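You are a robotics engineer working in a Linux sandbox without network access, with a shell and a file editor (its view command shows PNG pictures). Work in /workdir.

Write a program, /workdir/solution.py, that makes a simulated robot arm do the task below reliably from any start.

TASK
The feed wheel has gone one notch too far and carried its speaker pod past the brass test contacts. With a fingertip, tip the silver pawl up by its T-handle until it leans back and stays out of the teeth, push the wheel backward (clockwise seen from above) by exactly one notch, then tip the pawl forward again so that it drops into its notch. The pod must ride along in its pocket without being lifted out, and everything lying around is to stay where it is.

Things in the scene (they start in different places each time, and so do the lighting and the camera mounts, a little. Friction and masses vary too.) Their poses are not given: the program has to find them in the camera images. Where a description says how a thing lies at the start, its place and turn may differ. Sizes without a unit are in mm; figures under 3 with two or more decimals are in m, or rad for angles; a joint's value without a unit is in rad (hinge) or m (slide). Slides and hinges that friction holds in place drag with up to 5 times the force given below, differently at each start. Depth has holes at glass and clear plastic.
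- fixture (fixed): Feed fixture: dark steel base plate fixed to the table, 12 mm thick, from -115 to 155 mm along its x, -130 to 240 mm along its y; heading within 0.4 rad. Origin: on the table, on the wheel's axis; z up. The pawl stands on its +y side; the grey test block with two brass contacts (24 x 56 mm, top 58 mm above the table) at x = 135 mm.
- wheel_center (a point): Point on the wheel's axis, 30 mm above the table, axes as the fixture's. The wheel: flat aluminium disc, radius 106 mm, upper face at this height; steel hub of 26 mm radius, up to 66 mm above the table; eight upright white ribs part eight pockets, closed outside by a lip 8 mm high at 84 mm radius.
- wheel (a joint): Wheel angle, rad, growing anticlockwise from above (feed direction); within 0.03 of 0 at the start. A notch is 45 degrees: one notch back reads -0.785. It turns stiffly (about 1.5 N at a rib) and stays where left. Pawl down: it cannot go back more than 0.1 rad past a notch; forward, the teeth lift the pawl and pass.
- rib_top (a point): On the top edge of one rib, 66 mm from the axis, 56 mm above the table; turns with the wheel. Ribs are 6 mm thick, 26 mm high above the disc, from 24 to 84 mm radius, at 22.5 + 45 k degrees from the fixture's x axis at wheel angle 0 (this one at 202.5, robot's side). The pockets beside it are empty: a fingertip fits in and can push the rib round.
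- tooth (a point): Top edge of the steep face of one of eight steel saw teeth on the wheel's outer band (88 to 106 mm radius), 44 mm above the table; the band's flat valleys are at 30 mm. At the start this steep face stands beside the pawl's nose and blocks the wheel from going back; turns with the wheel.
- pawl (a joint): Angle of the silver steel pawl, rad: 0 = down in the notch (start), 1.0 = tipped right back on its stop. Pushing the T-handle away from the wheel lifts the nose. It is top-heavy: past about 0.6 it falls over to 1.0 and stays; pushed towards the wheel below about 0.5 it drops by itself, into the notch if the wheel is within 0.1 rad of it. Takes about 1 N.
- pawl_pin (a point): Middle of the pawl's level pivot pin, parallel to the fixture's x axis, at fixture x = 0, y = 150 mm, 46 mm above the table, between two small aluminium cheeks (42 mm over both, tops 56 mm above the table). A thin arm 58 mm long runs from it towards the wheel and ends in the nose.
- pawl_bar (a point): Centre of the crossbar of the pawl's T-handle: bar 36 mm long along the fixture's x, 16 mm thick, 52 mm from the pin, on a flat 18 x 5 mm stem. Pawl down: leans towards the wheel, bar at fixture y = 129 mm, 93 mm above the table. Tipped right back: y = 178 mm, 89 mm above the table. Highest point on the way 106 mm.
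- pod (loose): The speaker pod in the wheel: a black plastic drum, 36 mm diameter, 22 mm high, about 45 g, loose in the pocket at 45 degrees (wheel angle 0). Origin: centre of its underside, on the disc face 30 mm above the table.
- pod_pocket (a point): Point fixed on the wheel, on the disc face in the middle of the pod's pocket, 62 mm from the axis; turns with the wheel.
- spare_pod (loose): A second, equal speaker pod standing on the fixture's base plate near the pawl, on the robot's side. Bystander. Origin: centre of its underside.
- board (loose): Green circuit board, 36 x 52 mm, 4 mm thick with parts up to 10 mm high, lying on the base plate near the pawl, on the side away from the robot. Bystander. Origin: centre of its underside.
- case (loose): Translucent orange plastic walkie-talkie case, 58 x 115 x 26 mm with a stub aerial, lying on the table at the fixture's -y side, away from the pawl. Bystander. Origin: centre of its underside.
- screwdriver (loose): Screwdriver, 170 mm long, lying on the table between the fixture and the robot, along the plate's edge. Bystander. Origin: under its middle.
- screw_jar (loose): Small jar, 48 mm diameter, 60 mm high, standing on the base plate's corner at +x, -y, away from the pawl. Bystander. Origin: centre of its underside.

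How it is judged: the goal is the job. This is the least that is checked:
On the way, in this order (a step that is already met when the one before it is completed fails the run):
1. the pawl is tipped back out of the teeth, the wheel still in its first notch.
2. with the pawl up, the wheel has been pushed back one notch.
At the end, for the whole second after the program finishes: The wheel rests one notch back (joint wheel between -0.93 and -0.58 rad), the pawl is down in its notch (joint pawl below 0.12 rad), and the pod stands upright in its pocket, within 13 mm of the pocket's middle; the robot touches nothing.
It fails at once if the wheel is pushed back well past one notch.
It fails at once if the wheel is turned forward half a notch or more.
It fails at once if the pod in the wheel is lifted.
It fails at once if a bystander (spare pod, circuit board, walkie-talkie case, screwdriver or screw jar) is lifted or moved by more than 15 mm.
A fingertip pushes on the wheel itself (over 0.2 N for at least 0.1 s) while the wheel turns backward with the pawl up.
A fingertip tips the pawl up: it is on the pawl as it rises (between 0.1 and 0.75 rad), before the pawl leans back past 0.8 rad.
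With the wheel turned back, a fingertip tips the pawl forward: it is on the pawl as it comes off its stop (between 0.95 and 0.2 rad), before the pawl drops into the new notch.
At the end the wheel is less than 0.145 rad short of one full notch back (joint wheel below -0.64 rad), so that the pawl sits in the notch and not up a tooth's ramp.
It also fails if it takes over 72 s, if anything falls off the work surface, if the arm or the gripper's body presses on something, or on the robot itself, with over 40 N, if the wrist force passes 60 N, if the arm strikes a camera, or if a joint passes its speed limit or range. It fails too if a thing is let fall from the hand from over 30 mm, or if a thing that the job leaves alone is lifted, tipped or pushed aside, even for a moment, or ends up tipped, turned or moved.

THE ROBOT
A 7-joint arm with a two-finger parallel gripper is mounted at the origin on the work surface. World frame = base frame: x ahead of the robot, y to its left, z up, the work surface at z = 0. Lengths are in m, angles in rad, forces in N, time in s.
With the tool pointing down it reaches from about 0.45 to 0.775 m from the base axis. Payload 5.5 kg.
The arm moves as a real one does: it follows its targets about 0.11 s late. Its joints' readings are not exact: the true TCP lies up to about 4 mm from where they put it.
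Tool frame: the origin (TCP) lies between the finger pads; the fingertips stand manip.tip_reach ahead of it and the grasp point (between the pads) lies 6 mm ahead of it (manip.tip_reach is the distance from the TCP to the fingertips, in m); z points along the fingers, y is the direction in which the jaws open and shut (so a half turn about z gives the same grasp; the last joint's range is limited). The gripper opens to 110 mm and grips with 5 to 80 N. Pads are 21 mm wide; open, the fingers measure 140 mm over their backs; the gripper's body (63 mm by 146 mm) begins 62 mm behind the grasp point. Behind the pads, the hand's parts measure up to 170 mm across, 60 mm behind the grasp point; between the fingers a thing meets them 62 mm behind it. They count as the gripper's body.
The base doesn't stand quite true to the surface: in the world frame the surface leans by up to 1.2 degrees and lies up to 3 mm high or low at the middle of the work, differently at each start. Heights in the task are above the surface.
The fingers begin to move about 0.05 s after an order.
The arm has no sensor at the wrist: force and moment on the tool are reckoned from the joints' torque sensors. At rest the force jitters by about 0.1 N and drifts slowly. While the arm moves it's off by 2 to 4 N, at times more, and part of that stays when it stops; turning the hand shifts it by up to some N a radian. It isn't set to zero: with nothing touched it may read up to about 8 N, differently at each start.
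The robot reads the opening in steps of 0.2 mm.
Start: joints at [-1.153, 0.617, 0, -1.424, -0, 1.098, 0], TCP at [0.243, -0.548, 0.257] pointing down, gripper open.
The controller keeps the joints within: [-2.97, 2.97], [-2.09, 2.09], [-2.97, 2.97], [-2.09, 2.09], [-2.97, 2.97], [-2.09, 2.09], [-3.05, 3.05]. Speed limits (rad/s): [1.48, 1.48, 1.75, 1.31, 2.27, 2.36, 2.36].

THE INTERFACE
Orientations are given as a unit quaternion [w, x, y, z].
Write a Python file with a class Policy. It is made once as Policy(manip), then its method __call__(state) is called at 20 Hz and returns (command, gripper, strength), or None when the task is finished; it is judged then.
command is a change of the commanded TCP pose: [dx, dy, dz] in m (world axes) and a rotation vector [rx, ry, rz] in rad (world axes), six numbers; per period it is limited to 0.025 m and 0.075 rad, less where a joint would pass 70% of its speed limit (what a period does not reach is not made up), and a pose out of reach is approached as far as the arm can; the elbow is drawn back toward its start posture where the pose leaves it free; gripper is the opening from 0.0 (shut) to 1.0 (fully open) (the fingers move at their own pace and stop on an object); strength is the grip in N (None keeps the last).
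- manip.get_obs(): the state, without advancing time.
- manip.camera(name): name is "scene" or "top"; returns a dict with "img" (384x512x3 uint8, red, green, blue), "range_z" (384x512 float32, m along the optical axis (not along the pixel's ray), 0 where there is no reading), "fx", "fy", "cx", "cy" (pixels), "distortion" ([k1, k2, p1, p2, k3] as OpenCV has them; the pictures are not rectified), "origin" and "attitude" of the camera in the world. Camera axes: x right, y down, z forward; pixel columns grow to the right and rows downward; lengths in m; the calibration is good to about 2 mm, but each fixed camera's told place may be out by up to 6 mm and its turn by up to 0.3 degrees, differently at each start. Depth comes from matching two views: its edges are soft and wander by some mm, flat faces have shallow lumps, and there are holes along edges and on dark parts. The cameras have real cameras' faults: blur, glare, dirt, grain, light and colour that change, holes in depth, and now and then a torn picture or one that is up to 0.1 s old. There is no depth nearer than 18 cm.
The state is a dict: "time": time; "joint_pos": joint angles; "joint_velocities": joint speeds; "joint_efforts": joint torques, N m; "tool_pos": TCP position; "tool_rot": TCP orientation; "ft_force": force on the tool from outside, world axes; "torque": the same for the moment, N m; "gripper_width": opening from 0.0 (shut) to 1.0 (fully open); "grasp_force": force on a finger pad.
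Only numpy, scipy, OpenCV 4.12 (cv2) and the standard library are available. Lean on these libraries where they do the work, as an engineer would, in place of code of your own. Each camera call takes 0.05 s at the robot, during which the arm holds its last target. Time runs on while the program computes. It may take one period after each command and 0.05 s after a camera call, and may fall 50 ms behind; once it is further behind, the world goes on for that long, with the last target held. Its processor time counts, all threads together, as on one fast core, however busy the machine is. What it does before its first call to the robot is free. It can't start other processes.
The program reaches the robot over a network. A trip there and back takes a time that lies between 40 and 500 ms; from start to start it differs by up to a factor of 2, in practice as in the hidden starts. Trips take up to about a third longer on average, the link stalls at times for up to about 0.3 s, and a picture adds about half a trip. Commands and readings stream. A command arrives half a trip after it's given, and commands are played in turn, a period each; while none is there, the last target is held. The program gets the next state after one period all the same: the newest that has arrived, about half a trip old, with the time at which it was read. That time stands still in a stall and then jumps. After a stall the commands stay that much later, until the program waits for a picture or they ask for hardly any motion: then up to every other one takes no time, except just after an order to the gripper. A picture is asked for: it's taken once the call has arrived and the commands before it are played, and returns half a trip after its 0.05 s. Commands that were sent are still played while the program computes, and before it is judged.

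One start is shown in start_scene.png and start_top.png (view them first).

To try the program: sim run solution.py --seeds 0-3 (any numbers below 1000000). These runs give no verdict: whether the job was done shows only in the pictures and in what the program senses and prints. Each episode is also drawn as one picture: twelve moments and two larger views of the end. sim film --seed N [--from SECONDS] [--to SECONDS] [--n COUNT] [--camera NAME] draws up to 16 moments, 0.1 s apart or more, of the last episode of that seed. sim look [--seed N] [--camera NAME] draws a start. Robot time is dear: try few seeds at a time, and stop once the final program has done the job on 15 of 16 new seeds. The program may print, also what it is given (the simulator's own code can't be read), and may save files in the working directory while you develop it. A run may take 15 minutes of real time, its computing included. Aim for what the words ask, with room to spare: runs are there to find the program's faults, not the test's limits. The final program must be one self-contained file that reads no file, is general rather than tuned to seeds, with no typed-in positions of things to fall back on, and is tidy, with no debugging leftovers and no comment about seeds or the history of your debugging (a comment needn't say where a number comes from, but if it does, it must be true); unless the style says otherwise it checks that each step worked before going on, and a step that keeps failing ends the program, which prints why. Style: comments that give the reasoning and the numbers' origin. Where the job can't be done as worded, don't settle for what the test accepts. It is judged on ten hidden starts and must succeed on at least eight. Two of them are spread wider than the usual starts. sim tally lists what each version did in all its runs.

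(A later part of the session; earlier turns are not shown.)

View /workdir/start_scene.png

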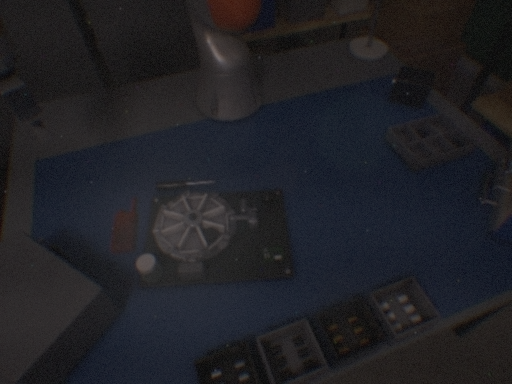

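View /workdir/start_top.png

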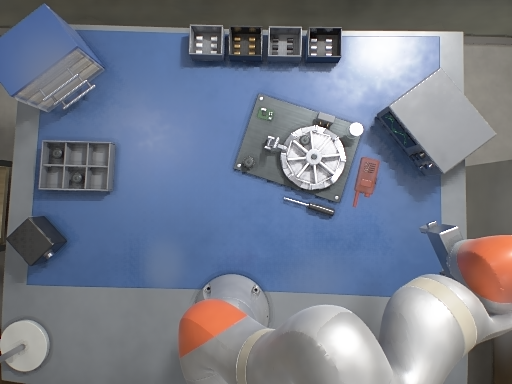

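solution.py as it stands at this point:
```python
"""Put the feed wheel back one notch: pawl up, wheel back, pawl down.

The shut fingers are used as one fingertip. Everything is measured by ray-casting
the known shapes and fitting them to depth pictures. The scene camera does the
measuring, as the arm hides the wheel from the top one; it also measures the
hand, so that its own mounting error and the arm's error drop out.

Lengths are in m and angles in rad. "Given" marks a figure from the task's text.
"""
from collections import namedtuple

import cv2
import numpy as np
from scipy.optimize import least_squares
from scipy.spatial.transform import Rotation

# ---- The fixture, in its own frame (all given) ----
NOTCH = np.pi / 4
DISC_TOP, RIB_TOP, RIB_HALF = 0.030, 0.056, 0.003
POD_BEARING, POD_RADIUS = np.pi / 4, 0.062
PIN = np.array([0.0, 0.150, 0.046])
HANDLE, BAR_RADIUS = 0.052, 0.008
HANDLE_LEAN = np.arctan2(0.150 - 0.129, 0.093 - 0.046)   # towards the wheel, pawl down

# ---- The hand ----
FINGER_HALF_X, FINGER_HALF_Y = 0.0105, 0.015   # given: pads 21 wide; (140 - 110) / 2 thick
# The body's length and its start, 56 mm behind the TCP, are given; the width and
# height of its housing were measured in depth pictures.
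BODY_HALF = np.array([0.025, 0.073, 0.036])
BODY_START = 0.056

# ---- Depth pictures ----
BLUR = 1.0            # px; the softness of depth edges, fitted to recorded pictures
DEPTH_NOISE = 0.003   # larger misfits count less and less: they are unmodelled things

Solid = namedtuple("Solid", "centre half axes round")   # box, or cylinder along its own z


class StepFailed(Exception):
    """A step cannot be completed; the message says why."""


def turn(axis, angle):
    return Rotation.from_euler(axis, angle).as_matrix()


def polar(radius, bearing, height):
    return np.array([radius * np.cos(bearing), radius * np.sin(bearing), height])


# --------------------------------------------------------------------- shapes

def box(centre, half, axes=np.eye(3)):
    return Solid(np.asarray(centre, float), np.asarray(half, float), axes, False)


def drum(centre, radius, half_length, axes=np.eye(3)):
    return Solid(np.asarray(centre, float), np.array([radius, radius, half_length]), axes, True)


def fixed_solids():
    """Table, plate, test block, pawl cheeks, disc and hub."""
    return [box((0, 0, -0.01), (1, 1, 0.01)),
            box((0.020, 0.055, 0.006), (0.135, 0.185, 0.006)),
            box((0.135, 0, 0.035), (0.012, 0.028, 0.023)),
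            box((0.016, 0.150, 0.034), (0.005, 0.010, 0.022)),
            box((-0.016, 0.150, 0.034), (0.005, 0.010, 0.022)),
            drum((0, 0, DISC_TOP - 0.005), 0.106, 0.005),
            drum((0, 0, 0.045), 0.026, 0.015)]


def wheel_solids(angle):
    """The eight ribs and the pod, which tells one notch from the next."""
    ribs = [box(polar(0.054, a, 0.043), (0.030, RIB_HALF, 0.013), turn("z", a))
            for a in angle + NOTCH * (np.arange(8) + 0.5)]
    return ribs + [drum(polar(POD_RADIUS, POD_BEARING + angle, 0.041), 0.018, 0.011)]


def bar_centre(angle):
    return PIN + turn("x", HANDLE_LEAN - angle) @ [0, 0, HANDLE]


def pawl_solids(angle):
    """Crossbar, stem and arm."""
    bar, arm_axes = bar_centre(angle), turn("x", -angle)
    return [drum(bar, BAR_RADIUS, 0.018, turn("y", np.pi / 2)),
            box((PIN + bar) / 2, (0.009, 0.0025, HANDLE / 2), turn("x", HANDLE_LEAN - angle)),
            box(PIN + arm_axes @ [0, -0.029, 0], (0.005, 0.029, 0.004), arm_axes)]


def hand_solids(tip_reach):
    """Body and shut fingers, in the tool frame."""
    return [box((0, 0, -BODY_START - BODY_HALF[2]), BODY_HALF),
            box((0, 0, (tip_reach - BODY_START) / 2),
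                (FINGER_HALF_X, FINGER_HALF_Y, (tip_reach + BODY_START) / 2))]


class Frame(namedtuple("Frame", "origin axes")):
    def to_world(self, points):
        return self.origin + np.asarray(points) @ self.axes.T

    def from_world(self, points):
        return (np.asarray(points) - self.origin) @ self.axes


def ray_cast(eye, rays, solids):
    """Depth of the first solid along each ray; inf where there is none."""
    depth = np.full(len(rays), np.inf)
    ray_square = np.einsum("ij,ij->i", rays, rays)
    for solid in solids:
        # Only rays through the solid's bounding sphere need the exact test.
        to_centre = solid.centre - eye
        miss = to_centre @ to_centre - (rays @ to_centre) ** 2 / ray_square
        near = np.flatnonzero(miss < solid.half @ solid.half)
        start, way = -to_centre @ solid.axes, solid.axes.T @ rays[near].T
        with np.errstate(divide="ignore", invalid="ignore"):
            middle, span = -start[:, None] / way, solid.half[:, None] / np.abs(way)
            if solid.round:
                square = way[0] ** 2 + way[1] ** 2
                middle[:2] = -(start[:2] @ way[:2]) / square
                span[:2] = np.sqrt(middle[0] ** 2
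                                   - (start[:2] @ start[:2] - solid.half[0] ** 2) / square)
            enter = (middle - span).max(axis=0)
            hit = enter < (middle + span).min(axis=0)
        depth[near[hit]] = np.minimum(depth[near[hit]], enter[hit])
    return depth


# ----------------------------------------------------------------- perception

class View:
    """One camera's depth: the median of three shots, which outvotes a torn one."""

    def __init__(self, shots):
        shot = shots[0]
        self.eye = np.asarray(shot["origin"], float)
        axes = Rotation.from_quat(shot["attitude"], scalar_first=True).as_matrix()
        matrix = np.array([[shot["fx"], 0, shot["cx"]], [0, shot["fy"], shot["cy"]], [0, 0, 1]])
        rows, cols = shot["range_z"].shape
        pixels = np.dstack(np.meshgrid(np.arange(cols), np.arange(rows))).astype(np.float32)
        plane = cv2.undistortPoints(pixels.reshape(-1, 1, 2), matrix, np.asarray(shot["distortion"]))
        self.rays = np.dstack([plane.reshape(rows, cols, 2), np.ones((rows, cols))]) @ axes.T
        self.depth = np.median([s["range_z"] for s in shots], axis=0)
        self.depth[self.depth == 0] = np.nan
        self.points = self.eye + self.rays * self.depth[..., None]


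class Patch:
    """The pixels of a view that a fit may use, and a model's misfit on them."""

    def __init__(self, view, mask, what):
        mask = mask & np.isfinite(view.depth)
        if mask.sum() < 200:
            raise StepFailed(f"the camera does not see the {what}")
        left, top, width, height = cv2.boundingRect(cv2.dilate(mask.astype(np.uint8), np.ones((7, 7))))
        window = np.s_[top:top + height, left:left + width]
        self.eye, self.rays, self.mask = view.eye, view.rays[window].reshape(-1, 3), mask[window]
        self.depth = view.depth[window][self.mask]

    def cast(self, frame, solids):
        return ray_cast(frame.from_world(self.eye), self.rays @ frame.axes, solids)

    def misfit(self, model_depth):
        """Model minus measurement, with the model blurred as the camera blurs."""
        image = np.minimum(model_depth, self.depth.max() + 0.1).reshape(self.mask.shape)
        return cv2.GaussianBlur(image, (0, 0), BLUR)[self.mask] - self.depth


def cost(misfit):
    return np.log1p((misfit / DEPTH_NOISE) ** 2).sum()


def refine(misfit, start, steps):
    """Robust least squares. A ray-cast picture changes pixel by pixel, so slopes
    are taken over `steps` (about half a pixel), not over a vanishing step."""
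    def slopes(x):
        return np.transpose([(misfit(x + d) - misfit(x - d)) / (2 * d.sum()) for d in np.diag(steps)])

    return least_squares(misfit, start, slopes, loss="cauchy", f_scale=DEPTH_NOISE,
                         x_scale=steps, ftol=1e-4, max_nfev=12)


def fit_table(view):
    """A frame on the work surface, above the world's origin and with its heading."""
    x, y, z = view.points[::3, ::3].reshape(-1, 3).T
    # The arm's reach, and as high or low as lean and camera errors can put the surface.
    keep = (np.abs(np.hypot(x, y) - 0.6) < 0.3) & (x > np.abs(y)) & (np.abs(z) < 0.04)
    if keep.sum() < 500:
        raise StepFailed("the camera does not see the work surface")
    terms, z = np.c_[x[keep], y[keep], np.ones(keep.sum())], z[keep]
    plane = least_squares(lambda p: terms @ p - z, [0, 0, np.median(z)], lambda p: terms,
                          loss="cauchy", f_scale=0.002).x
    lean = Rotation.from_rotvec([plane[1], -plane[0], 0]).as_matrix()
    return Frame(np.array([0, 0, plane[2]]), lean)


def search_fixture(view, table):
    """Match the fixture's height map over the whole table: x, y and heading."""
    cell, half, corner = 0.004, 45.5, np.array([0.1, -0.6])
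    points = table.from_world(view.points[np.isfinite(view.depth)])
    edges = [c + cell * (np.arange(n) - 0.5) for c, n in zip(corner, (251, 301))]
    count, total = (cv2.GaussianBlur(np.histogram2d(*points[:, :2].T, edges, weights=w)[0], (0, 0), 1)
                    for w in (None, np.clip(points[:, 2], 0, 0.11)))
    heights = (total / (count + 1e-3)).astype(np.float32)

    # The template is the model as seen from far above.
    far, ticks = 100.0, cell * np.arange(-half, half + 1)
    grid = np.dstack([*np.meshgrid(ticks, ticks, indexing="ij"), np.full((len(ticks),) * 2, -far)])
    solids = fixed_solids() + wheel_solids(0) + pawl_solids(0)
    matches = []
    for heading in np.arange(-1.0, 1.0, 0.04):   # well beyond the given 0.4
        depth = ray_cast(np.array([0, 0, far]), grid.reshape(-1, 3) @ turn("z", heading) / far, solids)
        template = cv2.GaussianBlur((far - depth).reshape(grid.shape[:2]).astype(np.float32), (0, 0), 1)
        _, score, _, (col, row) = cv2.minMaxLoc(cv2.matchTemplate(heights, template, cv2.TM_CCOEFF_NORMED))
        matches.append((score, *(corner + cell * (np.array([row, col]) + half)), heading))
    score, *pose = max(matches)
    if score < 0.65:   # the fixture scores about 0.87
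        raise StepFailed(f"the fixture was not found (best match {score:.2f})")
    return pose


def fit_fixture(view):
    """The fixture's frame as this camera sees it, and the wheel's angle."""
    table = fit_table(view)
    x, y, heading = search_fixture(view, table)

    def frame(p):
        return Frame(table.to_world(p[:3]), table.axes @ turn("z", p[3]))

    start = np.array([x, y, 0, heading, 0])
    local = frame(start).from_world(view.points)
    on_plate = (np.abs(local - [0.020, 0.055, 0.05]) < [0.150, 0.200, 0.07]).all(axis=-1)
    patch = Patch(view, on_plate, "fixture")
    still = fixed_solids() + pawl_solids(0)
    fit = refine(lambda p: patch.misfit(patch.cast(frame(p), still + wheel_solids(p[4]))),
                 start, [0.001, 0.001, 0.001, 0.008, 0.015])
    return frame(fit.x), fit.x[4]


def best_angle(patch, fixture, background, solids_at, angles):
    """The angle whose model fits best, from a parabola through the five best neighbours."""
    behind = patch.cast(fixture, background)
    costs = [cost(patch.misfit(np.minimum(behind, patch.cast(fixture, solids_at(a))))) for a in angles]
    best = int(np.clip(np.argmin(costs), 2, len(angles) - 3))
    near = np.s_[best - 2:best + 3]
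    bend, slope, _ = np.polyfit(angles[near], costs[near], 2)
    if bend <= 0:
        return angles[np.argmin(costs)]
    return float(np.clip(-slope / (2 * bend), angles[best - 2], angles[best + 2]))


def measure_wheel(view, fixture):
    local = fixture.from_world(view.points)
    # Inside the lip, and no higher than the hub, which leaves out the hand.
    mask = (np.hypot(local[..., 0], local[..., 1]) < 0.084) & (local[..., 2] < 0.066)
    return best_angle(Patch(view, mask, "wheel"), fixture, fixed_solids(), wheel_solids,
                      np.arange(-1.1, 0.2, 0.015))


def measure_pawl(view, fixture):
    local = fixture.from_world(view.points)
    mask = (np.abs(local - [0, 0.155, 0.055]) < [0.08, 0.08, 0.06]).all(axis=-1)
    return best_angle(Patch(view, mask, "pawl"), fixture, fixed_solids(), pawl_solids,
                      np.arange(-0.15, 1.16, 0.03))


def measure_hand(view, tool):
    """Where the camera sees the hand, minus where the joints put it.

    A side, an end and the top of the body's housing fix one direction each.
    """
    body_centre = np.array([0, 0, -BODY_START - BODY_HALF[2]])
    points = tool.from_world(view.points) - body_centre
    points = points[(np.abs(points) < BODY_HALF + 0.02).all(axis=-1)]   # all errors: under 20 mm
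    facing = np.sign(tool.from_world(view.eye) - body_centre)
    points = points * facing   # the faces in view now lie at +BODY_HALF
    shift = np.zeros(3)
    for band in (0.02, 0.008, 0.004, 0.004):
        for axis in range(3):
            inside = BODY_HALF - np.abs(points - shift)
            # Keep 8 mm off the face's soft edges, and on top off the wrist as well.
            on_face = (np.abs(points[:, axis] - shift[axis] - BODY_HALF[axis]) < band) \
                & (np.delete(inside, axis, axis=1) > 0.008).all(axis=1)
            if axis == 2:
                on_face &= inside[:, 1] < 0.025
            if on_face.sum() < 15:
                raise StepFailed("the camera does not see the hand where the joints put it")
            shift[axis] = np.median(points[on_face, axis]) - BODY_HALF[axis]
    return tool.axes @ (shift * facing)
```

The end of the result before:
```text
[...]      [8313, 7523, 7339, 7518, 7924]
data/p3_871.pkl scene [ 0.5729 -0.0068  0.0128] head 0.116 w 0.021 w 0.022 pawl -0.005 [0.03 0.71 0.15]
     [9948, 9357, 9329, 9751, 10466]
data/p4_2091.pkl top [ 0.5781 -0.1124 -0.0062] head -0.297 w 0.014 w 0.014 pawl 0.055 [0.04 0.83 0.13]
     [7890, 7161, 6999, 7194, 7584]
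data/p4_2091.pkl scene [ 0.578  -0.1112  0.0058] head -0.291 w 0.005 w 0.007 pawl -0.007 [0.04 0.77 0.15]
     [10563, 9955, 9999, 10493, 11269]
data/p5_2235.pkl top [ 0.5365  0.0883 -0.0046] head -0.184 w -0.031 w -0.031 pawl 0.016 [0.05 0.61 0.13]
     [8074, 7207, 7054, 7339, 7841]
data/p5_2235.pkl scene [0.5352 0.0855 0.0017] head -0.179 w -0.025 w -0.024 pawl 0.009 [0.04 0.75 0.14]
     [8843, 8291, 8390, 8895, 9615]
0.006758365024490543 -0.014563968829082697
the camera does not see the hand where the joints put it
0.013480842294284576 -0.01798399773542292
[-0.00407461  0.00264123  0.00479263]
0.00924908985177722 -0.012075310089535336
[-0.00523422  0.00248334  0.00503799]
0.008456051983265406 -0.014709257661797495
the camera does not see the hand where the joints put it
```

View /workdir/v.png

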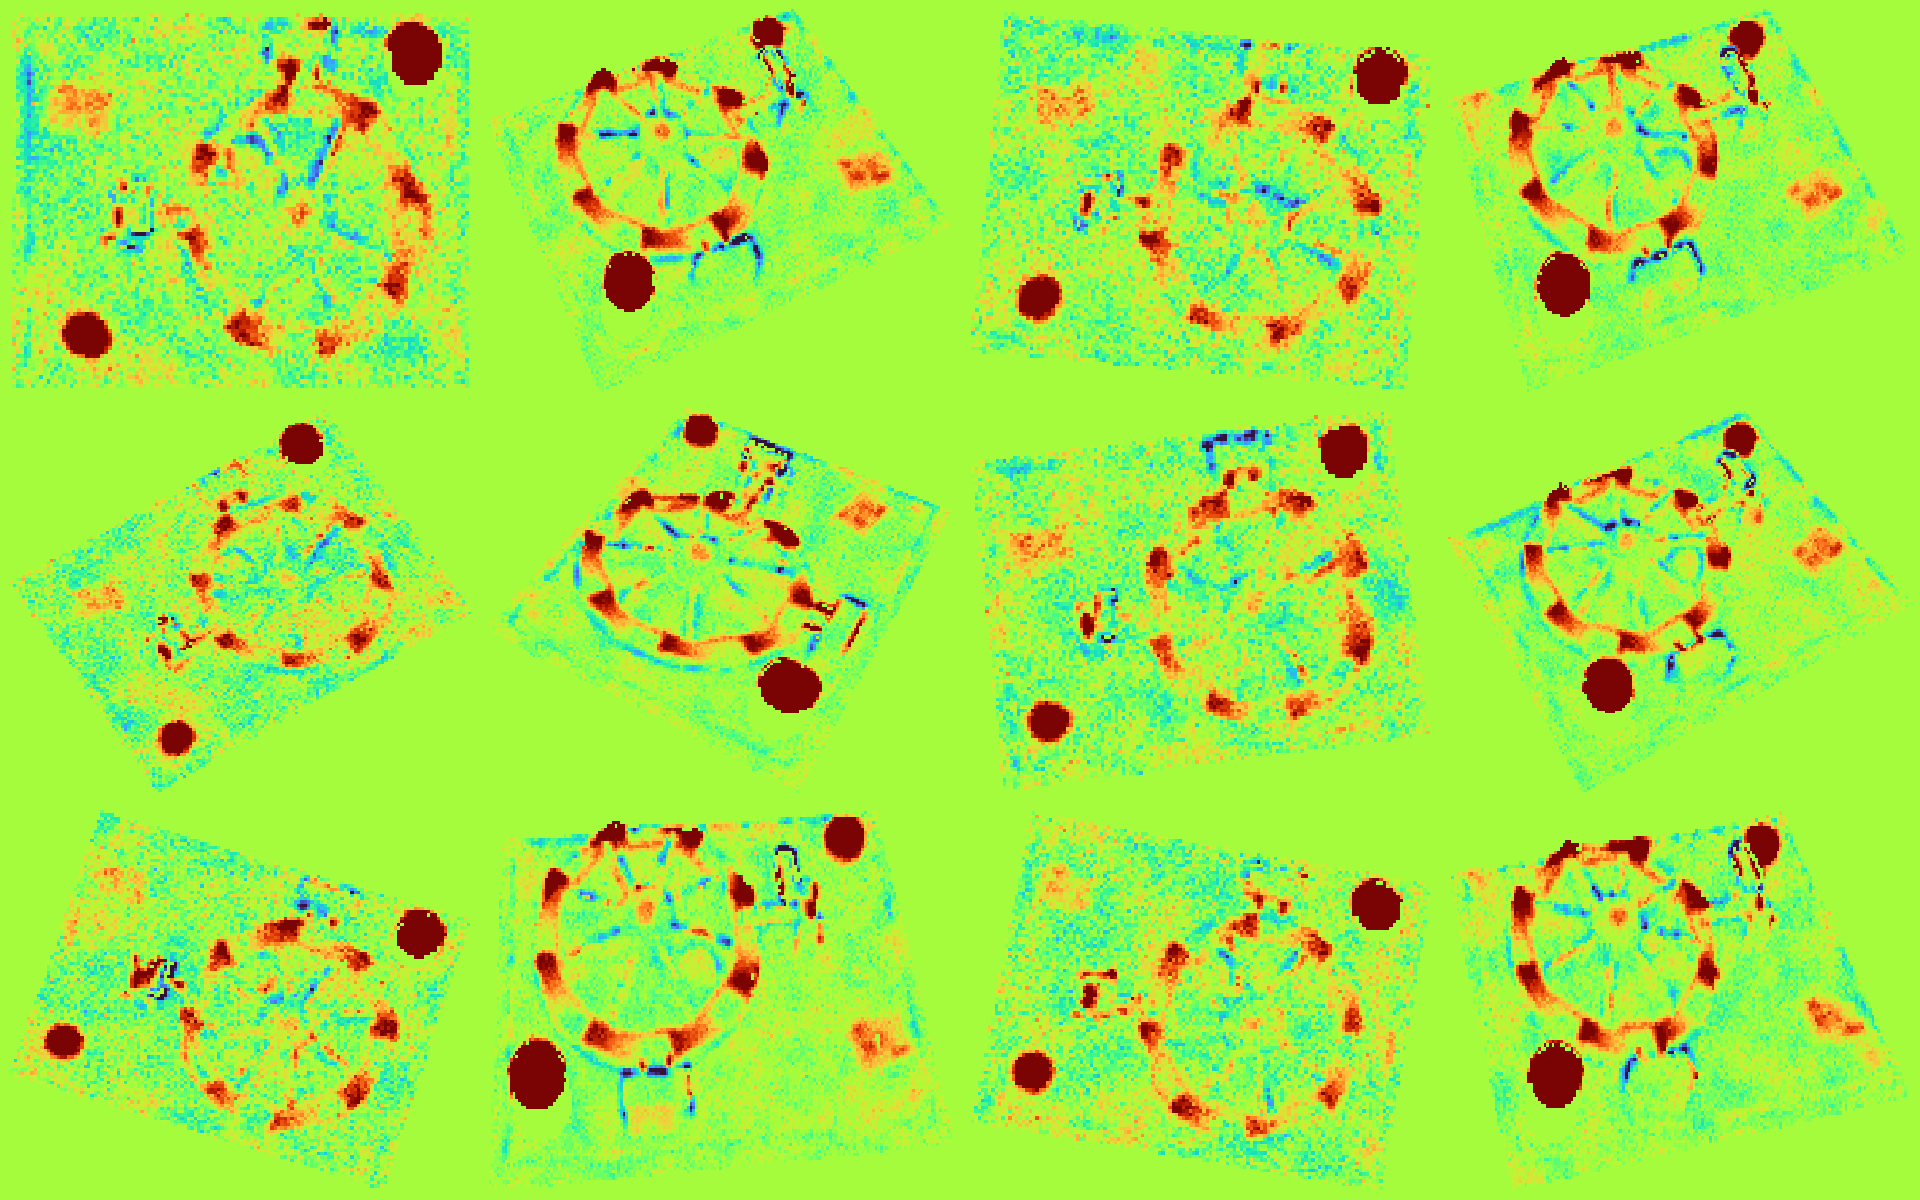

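```bash
cd /workdir; python3 - <<'E'
import re
s=open('solution.py').read()
a=s.index("def hand_solids"); b=s.index("class Frame")
s=s[:a]+s[b:]
s=s.replace('''def wheel_solids(angle):
    """The eight ribs and the pod, which tells one notch from the next."""
    ribs = [box(polar(0.054, a, 0.043), (0.030, RIB_HALF, 0.013), turn("z", a))
            for a in angle + NOTCH * (np.arange(8) + 0.5)]
    return ribs + [drum(polar(POD_RADIUS, POD_BEARING + angle, 0.041), 0.018, 0.011)]
''','''def wheel_solids(angle, pod_shift=(0, 0)):
    """The eight ribs and the pod, which tells one notch from the next."""
    ribs = [box(polar(0.054, a, 0.043), (0.030, RIB_HALF, 0.013), turn("z", a))
            for a in angle + NOTCH * (np.arange(8) + 0.5)]
    pod = polar(POD_RADIUS, POD_BEARING + angle, DISC_TOP + 0.011) + [*pod_shift, 0]
    return ribs + [drum(pod, 0.018, 0.011)]
''')
s=s.replace("DISC_TOP, RIB_TOP, RIB_HALF = 0.030, 0.056, 0.003","DISC_TOP, RIB_HALF = 0.030, 0.003")
s=s.replace("# ---- The fixture, in its own frame (all given) ----","# ---- The fixture, in its own frame (given) ----")
s=s.replace('''"""Table, plate, test block, pawl cheeks, disc and hub."""''','''"""Table, plate, test block, pawl cheeks, disc and hub.

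    Sizes here and below are given, or else estimated from depth pictures.
    """''')
s=s.replace("np.arange(-1.0, 1.0, 0.04)","np.arange(-1.2, 1.2, 0.04)")
s=s.replace("BLUR = 1.0 ","BLUR = 0.9 ")
s=s.replace('''    cell, half, corner = 0.004, 45.5, np''','''    cell, half, corner = 0.004, 45.5, np''')
s=s.replace("# The template is the model as seen from far above.","# The template is the model as seen from far above. Its even size avoids an\n    # exactly vertical ray, which the ray caster would divide by zero on.")
s=s.replace('''def measure_wheel(view, fixture):
    local = fixture.from_world(view.points)
    # Inside the lip, and no higher than the hub, which leaves out the hand.
    mask = (np.hypot(local[..., 0], local[..., 1]) < 0.084) & (local[..., 2] < 0.066)
    return best_angle(Patch(view, mask, "wheel"), fixture, fixed_solids(), wheel_solids,
                      np.arange(-1.1, 0.2, 0.015))
''','''def wheel_patch(view, fixture):
    """Inside the lip, and no higher than the hub, which leaves out the hand's body."""
    local = fixture.from_world(view.points)
    return Patch(view, (np.hypot(local[..., 0], local[..., 1]) < 0.084) & (local[..., 2] < 0.066), "wheel")


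def measure_wheel(view, fixture):
    return best_angle(wheel_patch(view, fixture), fixture, wheel_solids, np.arange(-1.1, 0.2, 0.015))


def measure_pod(view, fixture, wheel):
    """The pod's distance from its pocket's middle; inf if the pocket looks empty."""
    patch = wheel_patch(view, fixture)

    def misfit(shift):
        return patch.misfit(patch.cast(fixture, fixed_solids() + wheel_solids(wheel, shift)))

    shift = refine(misfit, np.zeros(2), [0.001, 0.001]).x
    elsewhere = (1, 0)
    return np.linalg.norm(shift) if cost(misfit(shift)) < cost(misfit(elsewhere)) else np.inf
''')
s=s.replace("fixture, background, solids_at","fixture, solids_at").replace("patch.cast(fixture, background)","patch.cast(fixture, fixed_solids())")
s=s.replace('''fixture, fixed_solids(), pawl_solids,
                      np.arange''','''fixture, pawl_solids, np.arange''')
s=s.replace("x_scale=steps, ftol=1e-4, max_nfev=12)","x_scale=steps, ftol=1e-4, max_nfev=12).x").replace("[0.001, 0.001]).x","[0.001, 0.001])").replace("return frame(fit.x), fit.x[4]","return frame(fit)").replace("The fixture's frame as this camera sees it, and the wheel's angle.","The fixture's frame as this camera sees it; the wheel's angle is fitted along.")
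s=s.replace('''Solid = namedtuple''','''# ---- Fingertip places, in the fixture's frame ----
TRAVEL_HEIGHT = 0.125   # 19 mm over the highest that the pawl gets
PAWL_HEIGHT = 0.081     # 8 mm or more under the bar's centre, and well over the cheeks (56)
PAWL_GAP = 0.012        # left between finger and bar on the way down
POCKET_HEIGHT = 0.044   # 12 mm down the rib, 6 mm over the lip
POCKET_RADIUS = 0.067   # the finger's corners clear the ribs by 8 mm and the teeth by 5 mm
POCKETS = np.radians([225, 270, 315])   # empty ones, those that hide least of the wheel first
# The angle the finger covers from the pocket's middle until its inner corner meets a rib.
INNER_CORNER = complex(POCKET_RADIUS - FINGER_HALF_Y, FINGER_HALF_X)
POCKET_PLAY = NOTCH / 2 - np.angle(INNER_CORNER) - np.arcsin(RIB_HALF / abs(INNER_CORNER))

# ---- Goals ----
PAWL_UP, PAWL_DOWN = 0.85, 0.10   # readings that count as on the stop (1.0) and in the notch (0)
WHEEL_AIM = 0.015                 # pushing stops this near the notch, about the camera's accuracy
WHEEL_OK = 0.05                   # half of the given 0.1 within which the pawl drops in
POD_OK = 0.013                    # given

# ---- Motion ----
PERIOD = 0.05
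REACH = (0.45, 0.775)              # given
TRAVEL_SPEED, NEAR_SPEED, PUSH_SPEED = 0.16, 0.05, 0.025   # mean speeds, m/s
TURN_SPEED = 0.6                   # mean, rad/s; the peak stays under the 1.5 allowed
GRIP = 40.0                        # N; keeps the fingers together under a push
# Force changes that mean an obstacle: what the part may take (5 times the given
# 1 N at the pawl, or 1.5 N at a rib), plus the given 4 N of error, plus room.
LIGHT_GUARD, WHEEL_GUARD = 14.0, 22.0
TRIES = 3

Solid = namedtuple''')
s=s.replace('''def turn(axis''','''class Blocked(StepFailed):
    """The hand did not get where it was sent."""


def turn(axis''')
s+='''

# --------------------------------------------------------------------- motion

class Arm:
    """Moves of the fingertip, pointing down. Each is a generator of commands.

    `yaw` is the heading of the finger's 21 mm side; its 30 mm side lies across it.
    """

    def __init__(self, state, tip_reach):
        self.state, self.tip_reach = state, tip_reach
        self.adopt_reading()

    def tool(self):
        return Frame(np.array(self.state["tool_pos"]),
                     Rotation.from_quat(self.state["tool_rot"], scalar_first=True).as_matrix())

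    def read_tip(self):
        return self.tool().to_world([0, 0, self.tip_reach])

    def adopt_reading(self):
        """Take the reading as the target: true while the arm rests and touches nothing."""
        tool = self.tool()
        self.position, self.axes = tool
        self.tip, self.yaw = self.read_tip(), np.arctan2(-tool.axes[1, 0], -tool.axes[0, 0])

    def command(self, tip, yaw):
        position, axes = tip + [0, 0, self.tip_reach], turn("z", yaw) @ turn("y", np.pi)
        change = np.r_[position - self.position, Rotation.from_matrix(axes @ self.axes.T).as_rotvec()]
        self.position, self.axes, self.tip, self.yaw = position, axes, tip, yaw
        return change, 0.0, GRIP

    def follow(self, path, speed, guard=np.inf):
        """Ease along path(0..1) -> (tip, yaw), and wait until the arm has caught up."""
        tips, yaws = zip(*map(path, np.linspace(0, 1, 9)))
        length = np.linalg.norm(np.diff(tips, axis=0), axis=1).sum()
        duration = max(length / speed, abs(yaws[-1] - yaws[0]) / TURN_SPEED, 0.4)
        moving = np.linspace(0, 1, int(duration / PERIOD) + 1)[1:]
        waiting = np.ones(24)   # 1.2 s: the arm's lag, the longest trip and a stall
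        resting_force = np.array(self.state["ft_force"])
        for u in np.r_[moving, waiting]:
            yield self.command(*path(u * u * (3 - 2 * u)))
            force = np.linalg.norm(self.state["ft_force"] - resting_force)
            if force > guard:
                # The reading is late, so the target is already beyond it: take that back.
                yield from self.line(self.read_tip(), self.yaw, TRAVEL_SPEED)
                raise Blocked(f"the finger met {force:.0f} N")
            error = np.linalg.norm(self.read_tip() - self.tip)
            if u == 1 and error < 0.0004:
                return
        if error > 0.004 and np.isfinite(guard):
            raise Blocked(f"the finger stopped {error * 1000:.0f} mm short")

    def line(self, tip, yaw, speed, guard=np.inf):
        tip0, yaw0 = self.tip, self.yaw
        yield from self.follow(lambda u: (tip0 + u * (tip - tip0), yaw0 + u * (yaw - yaw0)), speed, guard)

    def swing(self, tip, yaw):
        """Go round the base at the present height, which keeps the path within reach."""
        ends = np.array([[np.hypot(*p[:2]), np.arctan2(p[1], p[0]), a]
                         for p, a in ((self.tip, self.yaw), (tip, yaw))])
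        height = self.tip[2]

        def path(u):
            radius, bearing, heading = (1 - u) * ends[0] + u * ends[1]
            return polar(radius, bearing, height), heading

        yield from self.follow(path, TRAVEL_SPEED)
        self.adopt_reading()   # in case a joint's speed limit swallowed part of a command


# -------------------------------------------------------------------- the job

class Policy:
    def __init__(self, manip):
        self.manip = manip
        self.arm = None
        self.fixture = None              # its frame, as the scene camera sees it
        self.hand_offset = np.zeros(3)   # the camera's place for the hand minus the joints'
        self.pocket = None               # bearing of the pocket to push in, at wheel angle 0
        self.wheel = self.pawl = None    # the angles last seen
        self.job = self.run()

    def __call__(self, state):
        if self.arm is None:
            self.arm = Arm(state, self.manip.tip_reach)
        self.arm.state = state
        try:
            return next(self.job, None)
        except StepFailed as failure:
            print(f"Stopped: {failure}.")
            return None

    def run(self):
        """Look, take the step that the pawl's and wheel's angles call for, and look again."""
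        self.find_fixture()
        yield from self.calibrate_hand()
        tries = Counter()
        while step := self.next_step():
            name = step.__name__.replace("_", " ")
            if tries[name] == TRIES:
                raise StepFailed(f"could not {name} in {TRIES} tries")
            tries[name] += 1
            try:
                yield from step()
            except Blocked as failure:
                print(f"Trying to {name}, {failure}.")
                yield from self.rise()
                yield from self.calibrate_hand()
            # Waiting over the pocket leaves the pawl and the pod in the camera's view.
            yield from self.travel(*self.in_pocket(self.wheel, TRAVEL_HEIGHT))
            view = self.look()
            self.read_angles(view)
            print(f"After '{name}': wheel {self.wheel:.3f} rad, pawl {self.pawl:.2f} rad.")
        pod = measure_pod(view, self.fixture, self.wheel)
        if pod > POD_OK:
            raise StepFailed("wheel and pawl are in place, but the pod is not seen in its pocket")
        print(f"Done: one notch back, pawl down, pod {pod * 1000:.0f} mm from its pocket's middle.")

    def next_step(self):
        if abs(self.wheel + NOTCH) > WHEEL_OK:
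            return self.push_the_wheel if self.pawl > PAWL_UP else self.raise_the_pawl
        return self.drop_the_pawl if self.pawl > PAWL_DOWN else None

    # ---- looking

    def look(self):
        return View([self.manip.camera("scene") for _ in range(3)])

    def read_angles(self, view):
        self.wheel, self.pawl = measure_wheel(view, self.fixture), measure_pawl(view, self.fixture)

    def find_fixture(self):
        for _ in range(TRIES):
            view = self.look()
            try:
                self.fixture = fit_fixture(view)
                self.read_angles(view)
            except StepFailed as failure:
                reason = failure
                continue
            # Both start at about 0, so other readings betray a false fit.
            if abs(self.wheel) < 0.08 and abs(self.pawl) < 0.15:
                break
            reason = f"the wheel reads {self.wheel:.2f} and the pawl {self.pawl:.2f} rad, not 0"
        else:
            raise StepFailed(f"at the start, {reason}")
        self.camera = view.eye
        self.pocket = next((p for p in POCKETS if self.within_reach(p)), None)
        if self.pocket is None:
            raise StepFailed("no empty pocket is within reach")

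    def within_reach(self, pocket):
        arc = [polar(POCKET_RADIUS, b, POCKET_HEIGHT) for b in pocket - np.linspace(0, 1.2 * NOTCH, 7)]
        radii = np.linalg.norm(self.fixture.to_world(arc)[:, :2], axis=1)
        return REACH[0] < radii.min() and radii.max() < REACH[1]

    def calibrate_hand(self):
        """Show the hand to the camera over the wheel, a corner first so that two sides show."""
        spot, _ = self.place([0, 0, TRAVEL_HEIGHT], 0)
        towards = self.camera - spot
        azimuth = np.arctan2(towards[1], towards[0])
        if np.linalg.norm((spot - self.arm.tip)[:2]) > 0.25:   # still out at the start
            yield from self.arm.swing(spot, azimuth - np.pi / 4)
        # A dark face may give no depth; at another angle it catches other light.
        for corner in (-np.pi / 4, -np.pi / 3, np.pi / 4):
            yield from self.arm.line(spot, azimuth + corner, TRAVEL_SPEED, WHEEL_GUARD)
            view = self.look()
            yield self.arm.command(self.arm.tip, self.arm.yaw)   # for a reading as new as the picture
            try:
                self.hand_offset = measure_hand(view, self.arm.tool())
                return
            except StepFailed as failure:
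                reason = failure
        raise reason

    # ---- moving in the fixture's frame

    def place(self, point, yaw):
        """The arm's tip and yaw for a point and yaw in the fixture's frame."""
        heading = np.arctan2(self.fixture.axes[1, 0], self.fixture.axes[0, 0])
        return self.fixture.to_world(point) - self.hand_offset, heading + yaw

    def in_pocket(self, angle, height=POCKET_HEIGHT):
        """The pocket's middle with the wheel at `angle`, the finger's long side radial."""
        bearing = self.pocket + angle
        return self.place(polar(POCKET_RADIUS, bearing, height), bearing - 1.5 * np.pi)

    def travel(self, tip, yaw):
        yield from self.arm.line(tip, yaw, TRAVEL_SPEED, WHEEL_GUARD)

    def rise(self):
        height = self.fixture.from_world(self.arm.tip + self.hand_offset)[2]
        yield from self.arm.line(self.arm.tip + [0, 0, TRAVEL_HEIGHT - height], self.arm.yaw, 2 * NEAR_SPEED)

    # ---- the three steps

    def raise_the_pawl(self):
        # Well past the 0.6 where it falls over, and 10 mm short of pressing it on its stop.
        yield from self.tip_pawl(0.8, side=-1)

    def drop_the_pawl(self):
        # Well below the 0.5 where it drops, and 12 mm short of pressing it into the notch.
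        yield from self.tip_pawl(0.25, side=+1)

    def tip_pawl(self, angle, side):
        """Push the bar to `angle` from the wheel's side (-1) or the far side (+1).

        The finger's long side lies along the bar. That forgives most error sideways
        and leaves most room for the nose, which swings up behind the finger.
        """
        def beside_bar(pawl, gap, height):
            y = bar_centre(pawl)[1] + side * (BAR_RADIUS + FINGER_HALF_X + gap)
            return self.place([0, y, height], -np.pi / 2)

        yield from self.travel(*beside_bar(self.pawl, PAWL_GAP, TRAVEL_HEIGHT))
        yield from self.arm.line(*beside_bar(self.pawl, PAWL_GAP, PAWL_HEIGHT), NEAR_SPEED, LIGHT_GUARD)
        yield from self.arm.line(*beside_bar(angle, 0, PAWL_HEIGHT), PUSH_SPEED, LIGHT_GUARD)
        yield from self.rise()

    def push_the_wheel(self):
        """Push a rib round in shrinking strokes, reading the wheel after each."""
        way = np.sign(-NOTCH - self.wheel)   # backward, unless an earlier try went too far
        finger = self.wheel
        yield from self.travel(*self.in_pocket(finger, TRAVEL_HEIGHT))
        yield from self.arm.line(*self.in_pocket(finger, 0.070), 2 * NEAR_SPEED, LIGHT_GUARD)
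        yield from self.arm.line(*self.in_pocket(finger), PUSH_SPEED, LIGHT_GUARD)

        # The first stroke rests on the calibration alone, so it stops 0.15 rad (8 mm)
        # short. From then on the finger is on the rib and the wheel moves as it does.
        stroke = max(abs(NOTCH + self.wheel) - 0.15, 0) + POCKET_PLAY
        for _ in range(5):
            yield from self.sweep(finger, finger + way * stroke)
            finger += way * stroke
            seen = measure_wheel(self.look(), self.fixture)
            if abs(finger - way * POCKET_PLAY - seen) > 0.15:
                raise Blocked(f"the wheel did not follow the finger (it reads {seen:.2f} rad)")
            self.wheel = seen
            stroke = way * (-NOTCH - seen)
            if stroke < WHEEL_AIM:
                break
        # Come off the rib first, so that rising does not drag the wheel.
        yield from self.sweep(finger, finger - way * POCKET_PLAY / 2)
        yield from self.rise()

    def sweep(self, start, end):
        yield from self.arm.follow(lambda u: self.in_pocket(start + u * (end - start)), PUSH_SPEED, WHEEL_GUARD)
'''
s=s.replace("import namedtuple","import Counter, namedtuple").replace("        self.hand_offset = np.zeros(3) ","        self.camera = None               # where that camera stands\n        self.hand_offset = np.zeros(3) ")
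open('solution.py','w').write(s)
E
cat > mkdev.py <<'E'
import sys
open('dev.py','w').write(open('solution.py').read()+'''
import pickle, os
Base=Policy
class Policy(Base):
    def __init__(s,m): super().__init__(m); s.log=[]; s.looks=[]
    def __call__(s,st):
        r=super().__call__(st); s.log.append((st,s.arm.tip))
        if r is None:
            print('fix',s.fixture.origin.round(3),round(s.place([0,0,0],0)[1],2),'off',s.hand_offset.round(4),np.degrees(s.pocket))
            pickle.dump((s.log,s.looks,tuple(s.fixture),s.hand_offset),open('data/r%d_%d.pkl'%tuple(s.fixture.origin[:2]*1000),'wb'))
        return r
    def look(s):
        sh=[s.manip.camera("scene") for _ in range(3)]; s.looks.append((sh,s.arm.state)); return View(sh)
    def sweep(s,a,b):
        print('  t %.1f sweep %.3f->%.3f wheel %.3f  lag %.3f'%(s.arm.state['time'],a,b,s.wheel,a+POCKET_PLAY-s.wheel), (s.arm.read_tip()-s.arm.tip).round(4))
        yield from super().sweep(a,b)
'''+(open(sys.argv[1]).read() if len(sys.argv)>1 else ''))
E
cat > touch.txt <<'E'
    def raise_the_pawl(s):
        yield from s.travel(*s.place([.135,0,TRAVEL_HEIGHT],0))
        yield from s.arm.line(*s.place([.135,0,.065],0),.05)
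        for i in range(6): yield s.arm.command(s.arm.tip,s.arm.yaw)
        f0=s.arm.state['ft_force']; out=[]
        for z in np.arange(.064,.051,-.001):
            for i in range(9): yield s.arm.command(*s.place([.135,0,z],0))
            f=(s.arm.state['ft_force']-f0)[2]; out.append('%.0f:%.1f'%(z*1e3,f))
            if f>6: break
        print(out); yield from s.rise()
        yield from super().raise_the_pawl()
E
python3 mkdev.py touch.txt; sim run dev.py --seeds 3-4
```

```text
seed 3: ran (42.71 s, 0.74 s of it while the program computed)
  peaks (forces smoothed over 0.04 s; joint_speed as a share of its limit): {'wrist_N': 30.89, 'joint_speed': 0.5}
  printed:
    ['64:-0.8', '63:-1.3', '62:-0.9', '61:-0.4', '60:-1.0', '59:-0.0', '58:5.4', '57:27.8']
    After 'raise the pawl': wheel -0.023 rad, pawl 1.04 rad.
      t 27.5 sweep -0.023->-0.772 wheel -0.023  lag 0.137 [-0.0001  0.0001  0.0003]
      t 29.6 sweep -0.772->-0.942 wheel -0.615  lag -0.020 [-0.0001 -0.0003  0.    ]
      t 30.8 sweep -0.942->-0.874 wheel -0.788  lag -0.017 [-0.0002 -0.0002 -0.    ]
    After 'push the wheel': wheel -0.790 rad, pawl 1.04 rad.
    After 'drop the pawl': wheel -0.789 rad, pawl 0.00 rad.
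    Done: one notch back, pawl down, pod 2 mm from its pocket's middle.
    fix [ 0.572  0.009 -0.003] 0.03 off [-0.0033  0.0037 -0.0017] 225.0
seed 4: ran (42.97 s, 0.79 s of it while the program computed)
  peaks (forces smoothed over 0.04 s; joint_speed as a share of its limit): {'wrist_N': 11.2, 'joint_speed': 0.51}
  printed:
    ['64:-0.4', '63:0.3', '62:-0.4', '61:-0.6', '60:-0.9', '59:-0.7', '58:10.5']
    After 'raise the pawl': wheel 0.009 rad, pawl 1.01 rad.
      t 26.1 sweep 0.009->-0.772 wheel 0.009  lag 0.137 [-0.      0.0002  0.0002]
      t 28.4 sweep -0.772->-0.905 wheel -0.652  lag 0.017 [ 0.     -0.0003  0.    ]
      t 29.6 sweep -0.905->-0.837 wheel -0.780  lag 0.011 [-0.0001 -0.0003  0.    ]
    After 'push the wheel': wheel -0.785 rad, pawl 1.00 rad.
    After 'drop the pawl': wheel -0.783 rad, pawl -0.01 rad.
    Done: one notch back, pawl down, pod 1 mm from its pocket's middle.
    fix [ 0.578 -0.111  0.006] -0.29 off [-0.005   0.0023  0.0046] 225.0
seed 3 drawn, picture: /workdir/pics/film_9_3.png
seed 4 drawn, picture: /workdir/pics/film_9_4.png
2 run
```

View /workdir/pics/film_9_4.png

```bash
cd /workdir; sim film --seed 4 --from 18 --to 41 --n 16; sim tally; cat > t2.py <<'E'
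import pickle,sys,glob,numpy as np
from solution import *
log,looks,F,off=pickle.load(open(sys.argv[1],'rb')); F=Frame(*F)
for st,tip in log[::5]:
    if st['time']>float(sys.argv[2]): print('%.1f'%st['time'],(F.from_world(st['tool_pos']-[0,0,.019]+off)*1e3).round(0),st['ft_force'].round(1))
E
python3 t2.py data/r578_-111.pkl 17
```

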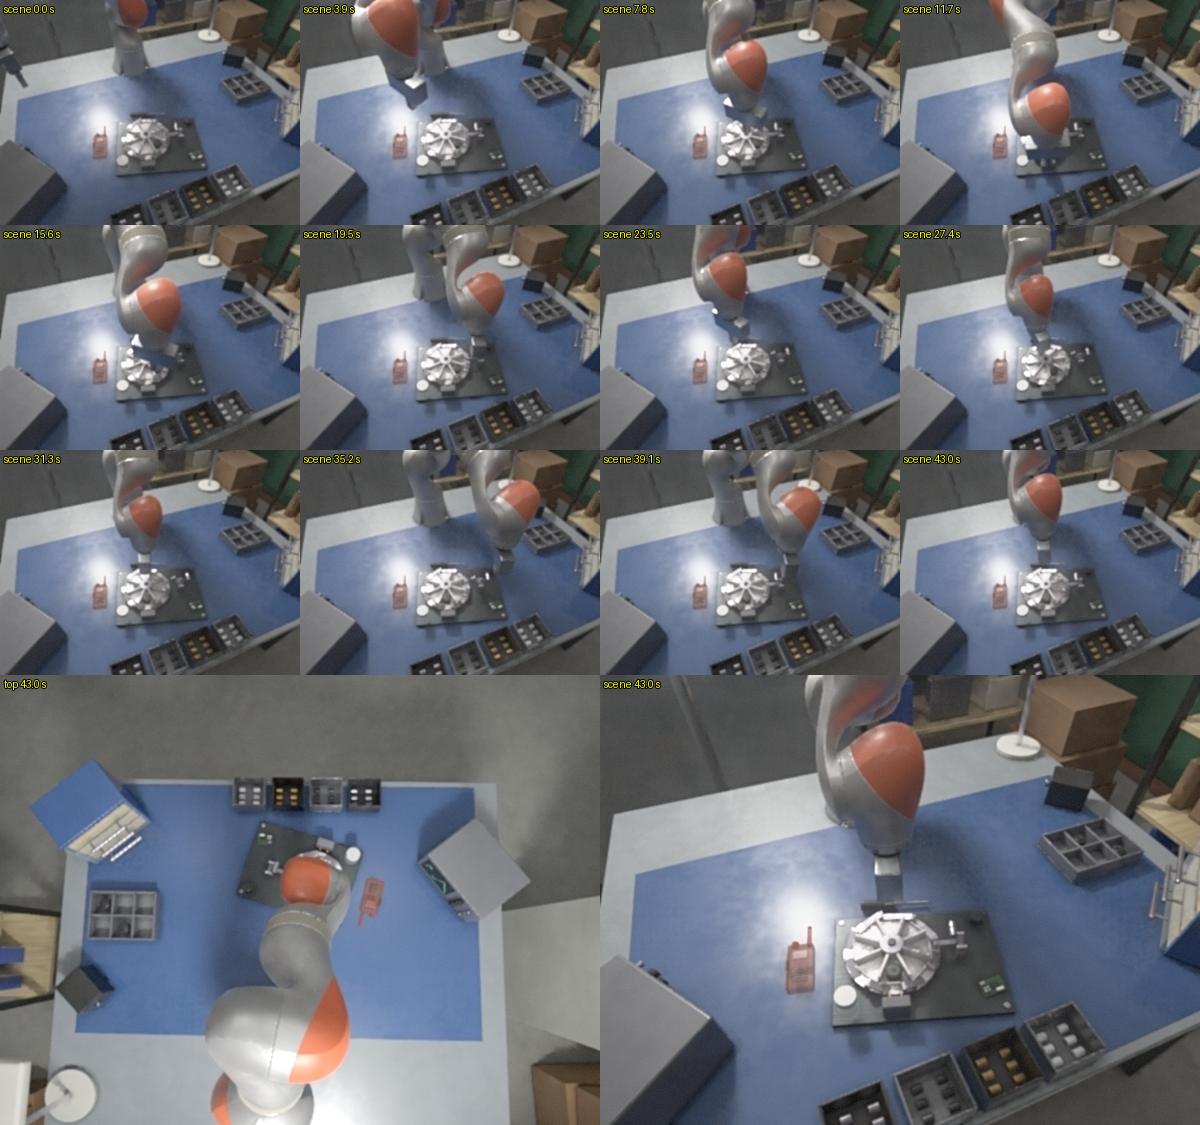

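```text
picture: /workdir/pics/part_0_4.png
version 1, probe.py: 6 runs, on seeds 0-5; peak wrist force 0 N, highest fall 0 mm, largest shift of a thing to be left alone 0 mm
version 2, probe2.py: 1 runs, on seeds 4; peak wrist force 2 N, highest fall 0 mm, largest shift of a thing to be left alone 0 mm
version 3, dev.py: 2 runs, on seeds 3-4; peak wrist force 31 N, highest fall 0 mm, largest shift of a thing to be left alone 0 mm
The program as it stands hasn't run.
17.2 [  1.  97. 125.] [-3.2 -1.3 -1. ]
17.5 [ -0.  98. 125.] [-3.   0.2 -0.9]
17.7 [  0.  98. 119.] [-3.3  1.6 -0.5]
18.0 [  0.  98. 102.] [-4.1  1.   1.4]
18.2 [-0. 98. 86.] [-4.3 -0.6 -1. ]
18.5 [-0. 98. 81.] [-2.6 -0.3 -0.6]
18.7 [-0. 98. 81.] [-3.4 -0.4 -0.8]
19.0 [ -0. 102.  81.] [-3.8 -0.7 -0.4]
19.2 [ -0. 108.  81.] [-4.4  0.1 -1.4]
19.5 [  0. 117.  81.] [-4.2 -0.9  1.1]
19.7 [ -0. 126.  81.] [-4.9 -0.2 -0.4]
20.0 [ -0. 135.  81.] [-4.4  1.2 -1.1]
20.2 [ -0. 143.  81.] [-4.4  0.3 -0.6]
20.5 [ -0. 149.  81.] [-2.8  1.7 -1. ]
20.7 [ -0. 151.  81.] [-4.   0.5 -0.9]
21.0 [ -0. 151.  89.] [-5.8  1.7 -4.3]
21.2 [ -0. 151. 121.] [-3.7 -0.4  0.7]
21.5 [ -1. 151. 125.] [-4.3  1.  -2.1]
21.7 [ -2. 147. 125.] [-2.4  2.4  0.2]
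22.0 [ -9. 115. 125.] [-2.4  3.1 -1. ]
22.2 [-21.  64. 125.] [-2.9  2.1 -0.3]
22.5 [-33.  10. 125.] [-3.9  0.2 -1.5]
22.7 [-44. -34. 125.] [-3.5 -0.2 -1.4]
23.0 [-47. -47. 125.] [-1.8 -0.2 -1.4]
23.9 [-47. -48. 125.] [-2.4  0.1 -0.5]
24.1 [-47. -48. 125.] [-2.8 -0.3 -0.3]
24.4 [-47. -48. 118.] [-2.7 -0.6  2.2]
24.7 [-47. -48.  84.] [-3.3  0.8 -0.2]
24.9 [-47. -48.  70.] [-4.  -0.5 -1.6]
25.2 [-47. -48.  70.] [-3.8 -0.4 -0.8]
25.4 [-47. -48.  65.] [-4.5 -0.7  0.1]
25.7 [-47. -48.  56.] [-2.6  0.5 -0.1]
25.9 [-47. -48.  47.] [-2.9  0.4  1.5]
26.2 [-47. -48.  44.] [-2.6  1.2  0.7]
26.4 [-47. -48.  44.] [-2.8  0.6  0. ]
26.7 [-49. -46.  44.] [-4.9 -0.5 -1.2]
26.9 [-53. -41.  44.] [-2.5 -3.1 -1.7]
27.2 [-57. -34.  44.] [-1.5 -3.3  0.2]
27.4 [-62. -26.  44.] [-2.1 -1.6 -1. ]
27.7 [-65. -17.  44.] [-2.6 -3.9 -1.1]
27.9 [-66.  -9.  44.] [-3.9 -2.8 -0.3]
28.2 [-67.  -3.  44.] [-4.3 -2.9 -2.1]
29.1 [-67.  -1.  44.] [-3.4 -4.4 -0.2]
29.3 [-67.   0.  44.] [-4.5 -4.2 -1. ]
29.6 [-67.   7.  44.] [-5.5 -2.9 -1. ]
30.5 [-66.   8.  44.] [-5.5 -1.2 -2.8]
30.8 [-67.   5.  44.] [-4.   2.5 -1.8]
31.0 [-67.   4.  44.] [-5.   1.6 -2.8]
31.3 [-67.   4.  51.] [-3.6  1.3 -5.2]
31.5 [-67.   3.  83.] [-5.1 -0.  -1.7]
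31.8 [-68.   3. 114.] [-3.8  0.6 -1.8]
32.0 [-68.   3. 125.] [-4.2  0.1 -0.8]
32.3 [-68.   3. 125.] [-5.2  0.5 -2.5]
32.5 [-67.   0. 125.] [-5.   2.  -3.4]
33.4 [-67.   0. 125.] [-5.1  1.4 -2.9]
33.6 [-61.  17. 125.] [-6.  -1.6 -2.2]
33.8 [-51.  50. 125.] [-4.7  0.1 -1.4]
34.1 [-39.  87. 125.] [-4.8  0.  -1.2]
34.4 [-26. 127. 125.] [-5.3  1.3 -1.7]
34.6 [-10. 179. 125.] [-5.   0.8 -0.7]
34.9 [ -1. 207. 125.] [-3.9  0.5 -1.3]
35.1 [ -0. 209. 125.] [-4.5  0.3 -1.1]
35.4 [  0. 209. 125.] [-4.7 -0.  -0.9]
35.6 [  0. 209. 117.] [-5.4  0.2  0.5]
35.9 [ -0. 209.  99.] [-4.4  2.1  1.2]
36.1 [ -0. 209.  84.] [-3.2  0.9 -1.5]
36.4 [ -0. 209.  81.] [-3.4  1.5 -0.7]
36.6 [ -0. 209.  81.] [-3.   2.  -0.3]
36.9 [ -0. 204.  81.] [-3.3  2.1 -1.1]
37.1 [ -0. 197.  81.] [-3.5  1.8 -3.4]
37.3 [  0. 193.  81.] [-3.9  4.6  0.8]
37.6 [ -0. 184.  81.] [-3.2  3.4 -1. ]
37.9 [ -0. 175.  81.] [-4.1  0.4 -2.6]
38.1 [ -0. 167.  81.] [-4.2  0.9 -0.2]
38.4 [ -0. 162.  81.] [-3.3  0.1 -0.3]
38.6 [ -0. 160.  81.] [-2.6  0.9 -0.5]
38.8 [ -0. 160.  82.] [-3.7  1.  -3.7]
39.1 [ -0. 160. 114.] [-3.7  2.3 -0.6]
39.4 [ -1. 160. 125.] [-5.1  0.6 -2.5]
39.6 [ -2. 156. 125.] [-2.5  3.7 -2.4]
39.9 [-16. 122. 125.] [-3.7  2.6 -0.9]
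40.1 [-39.  68. 125.] [-2.3  2.2 -1.1]
40.4 [-56.  25. 125.] [-5.7 -0.9 -1.3]
40.6 [-66.   3. 125.] [-3.3  2.3 -0.3]
```

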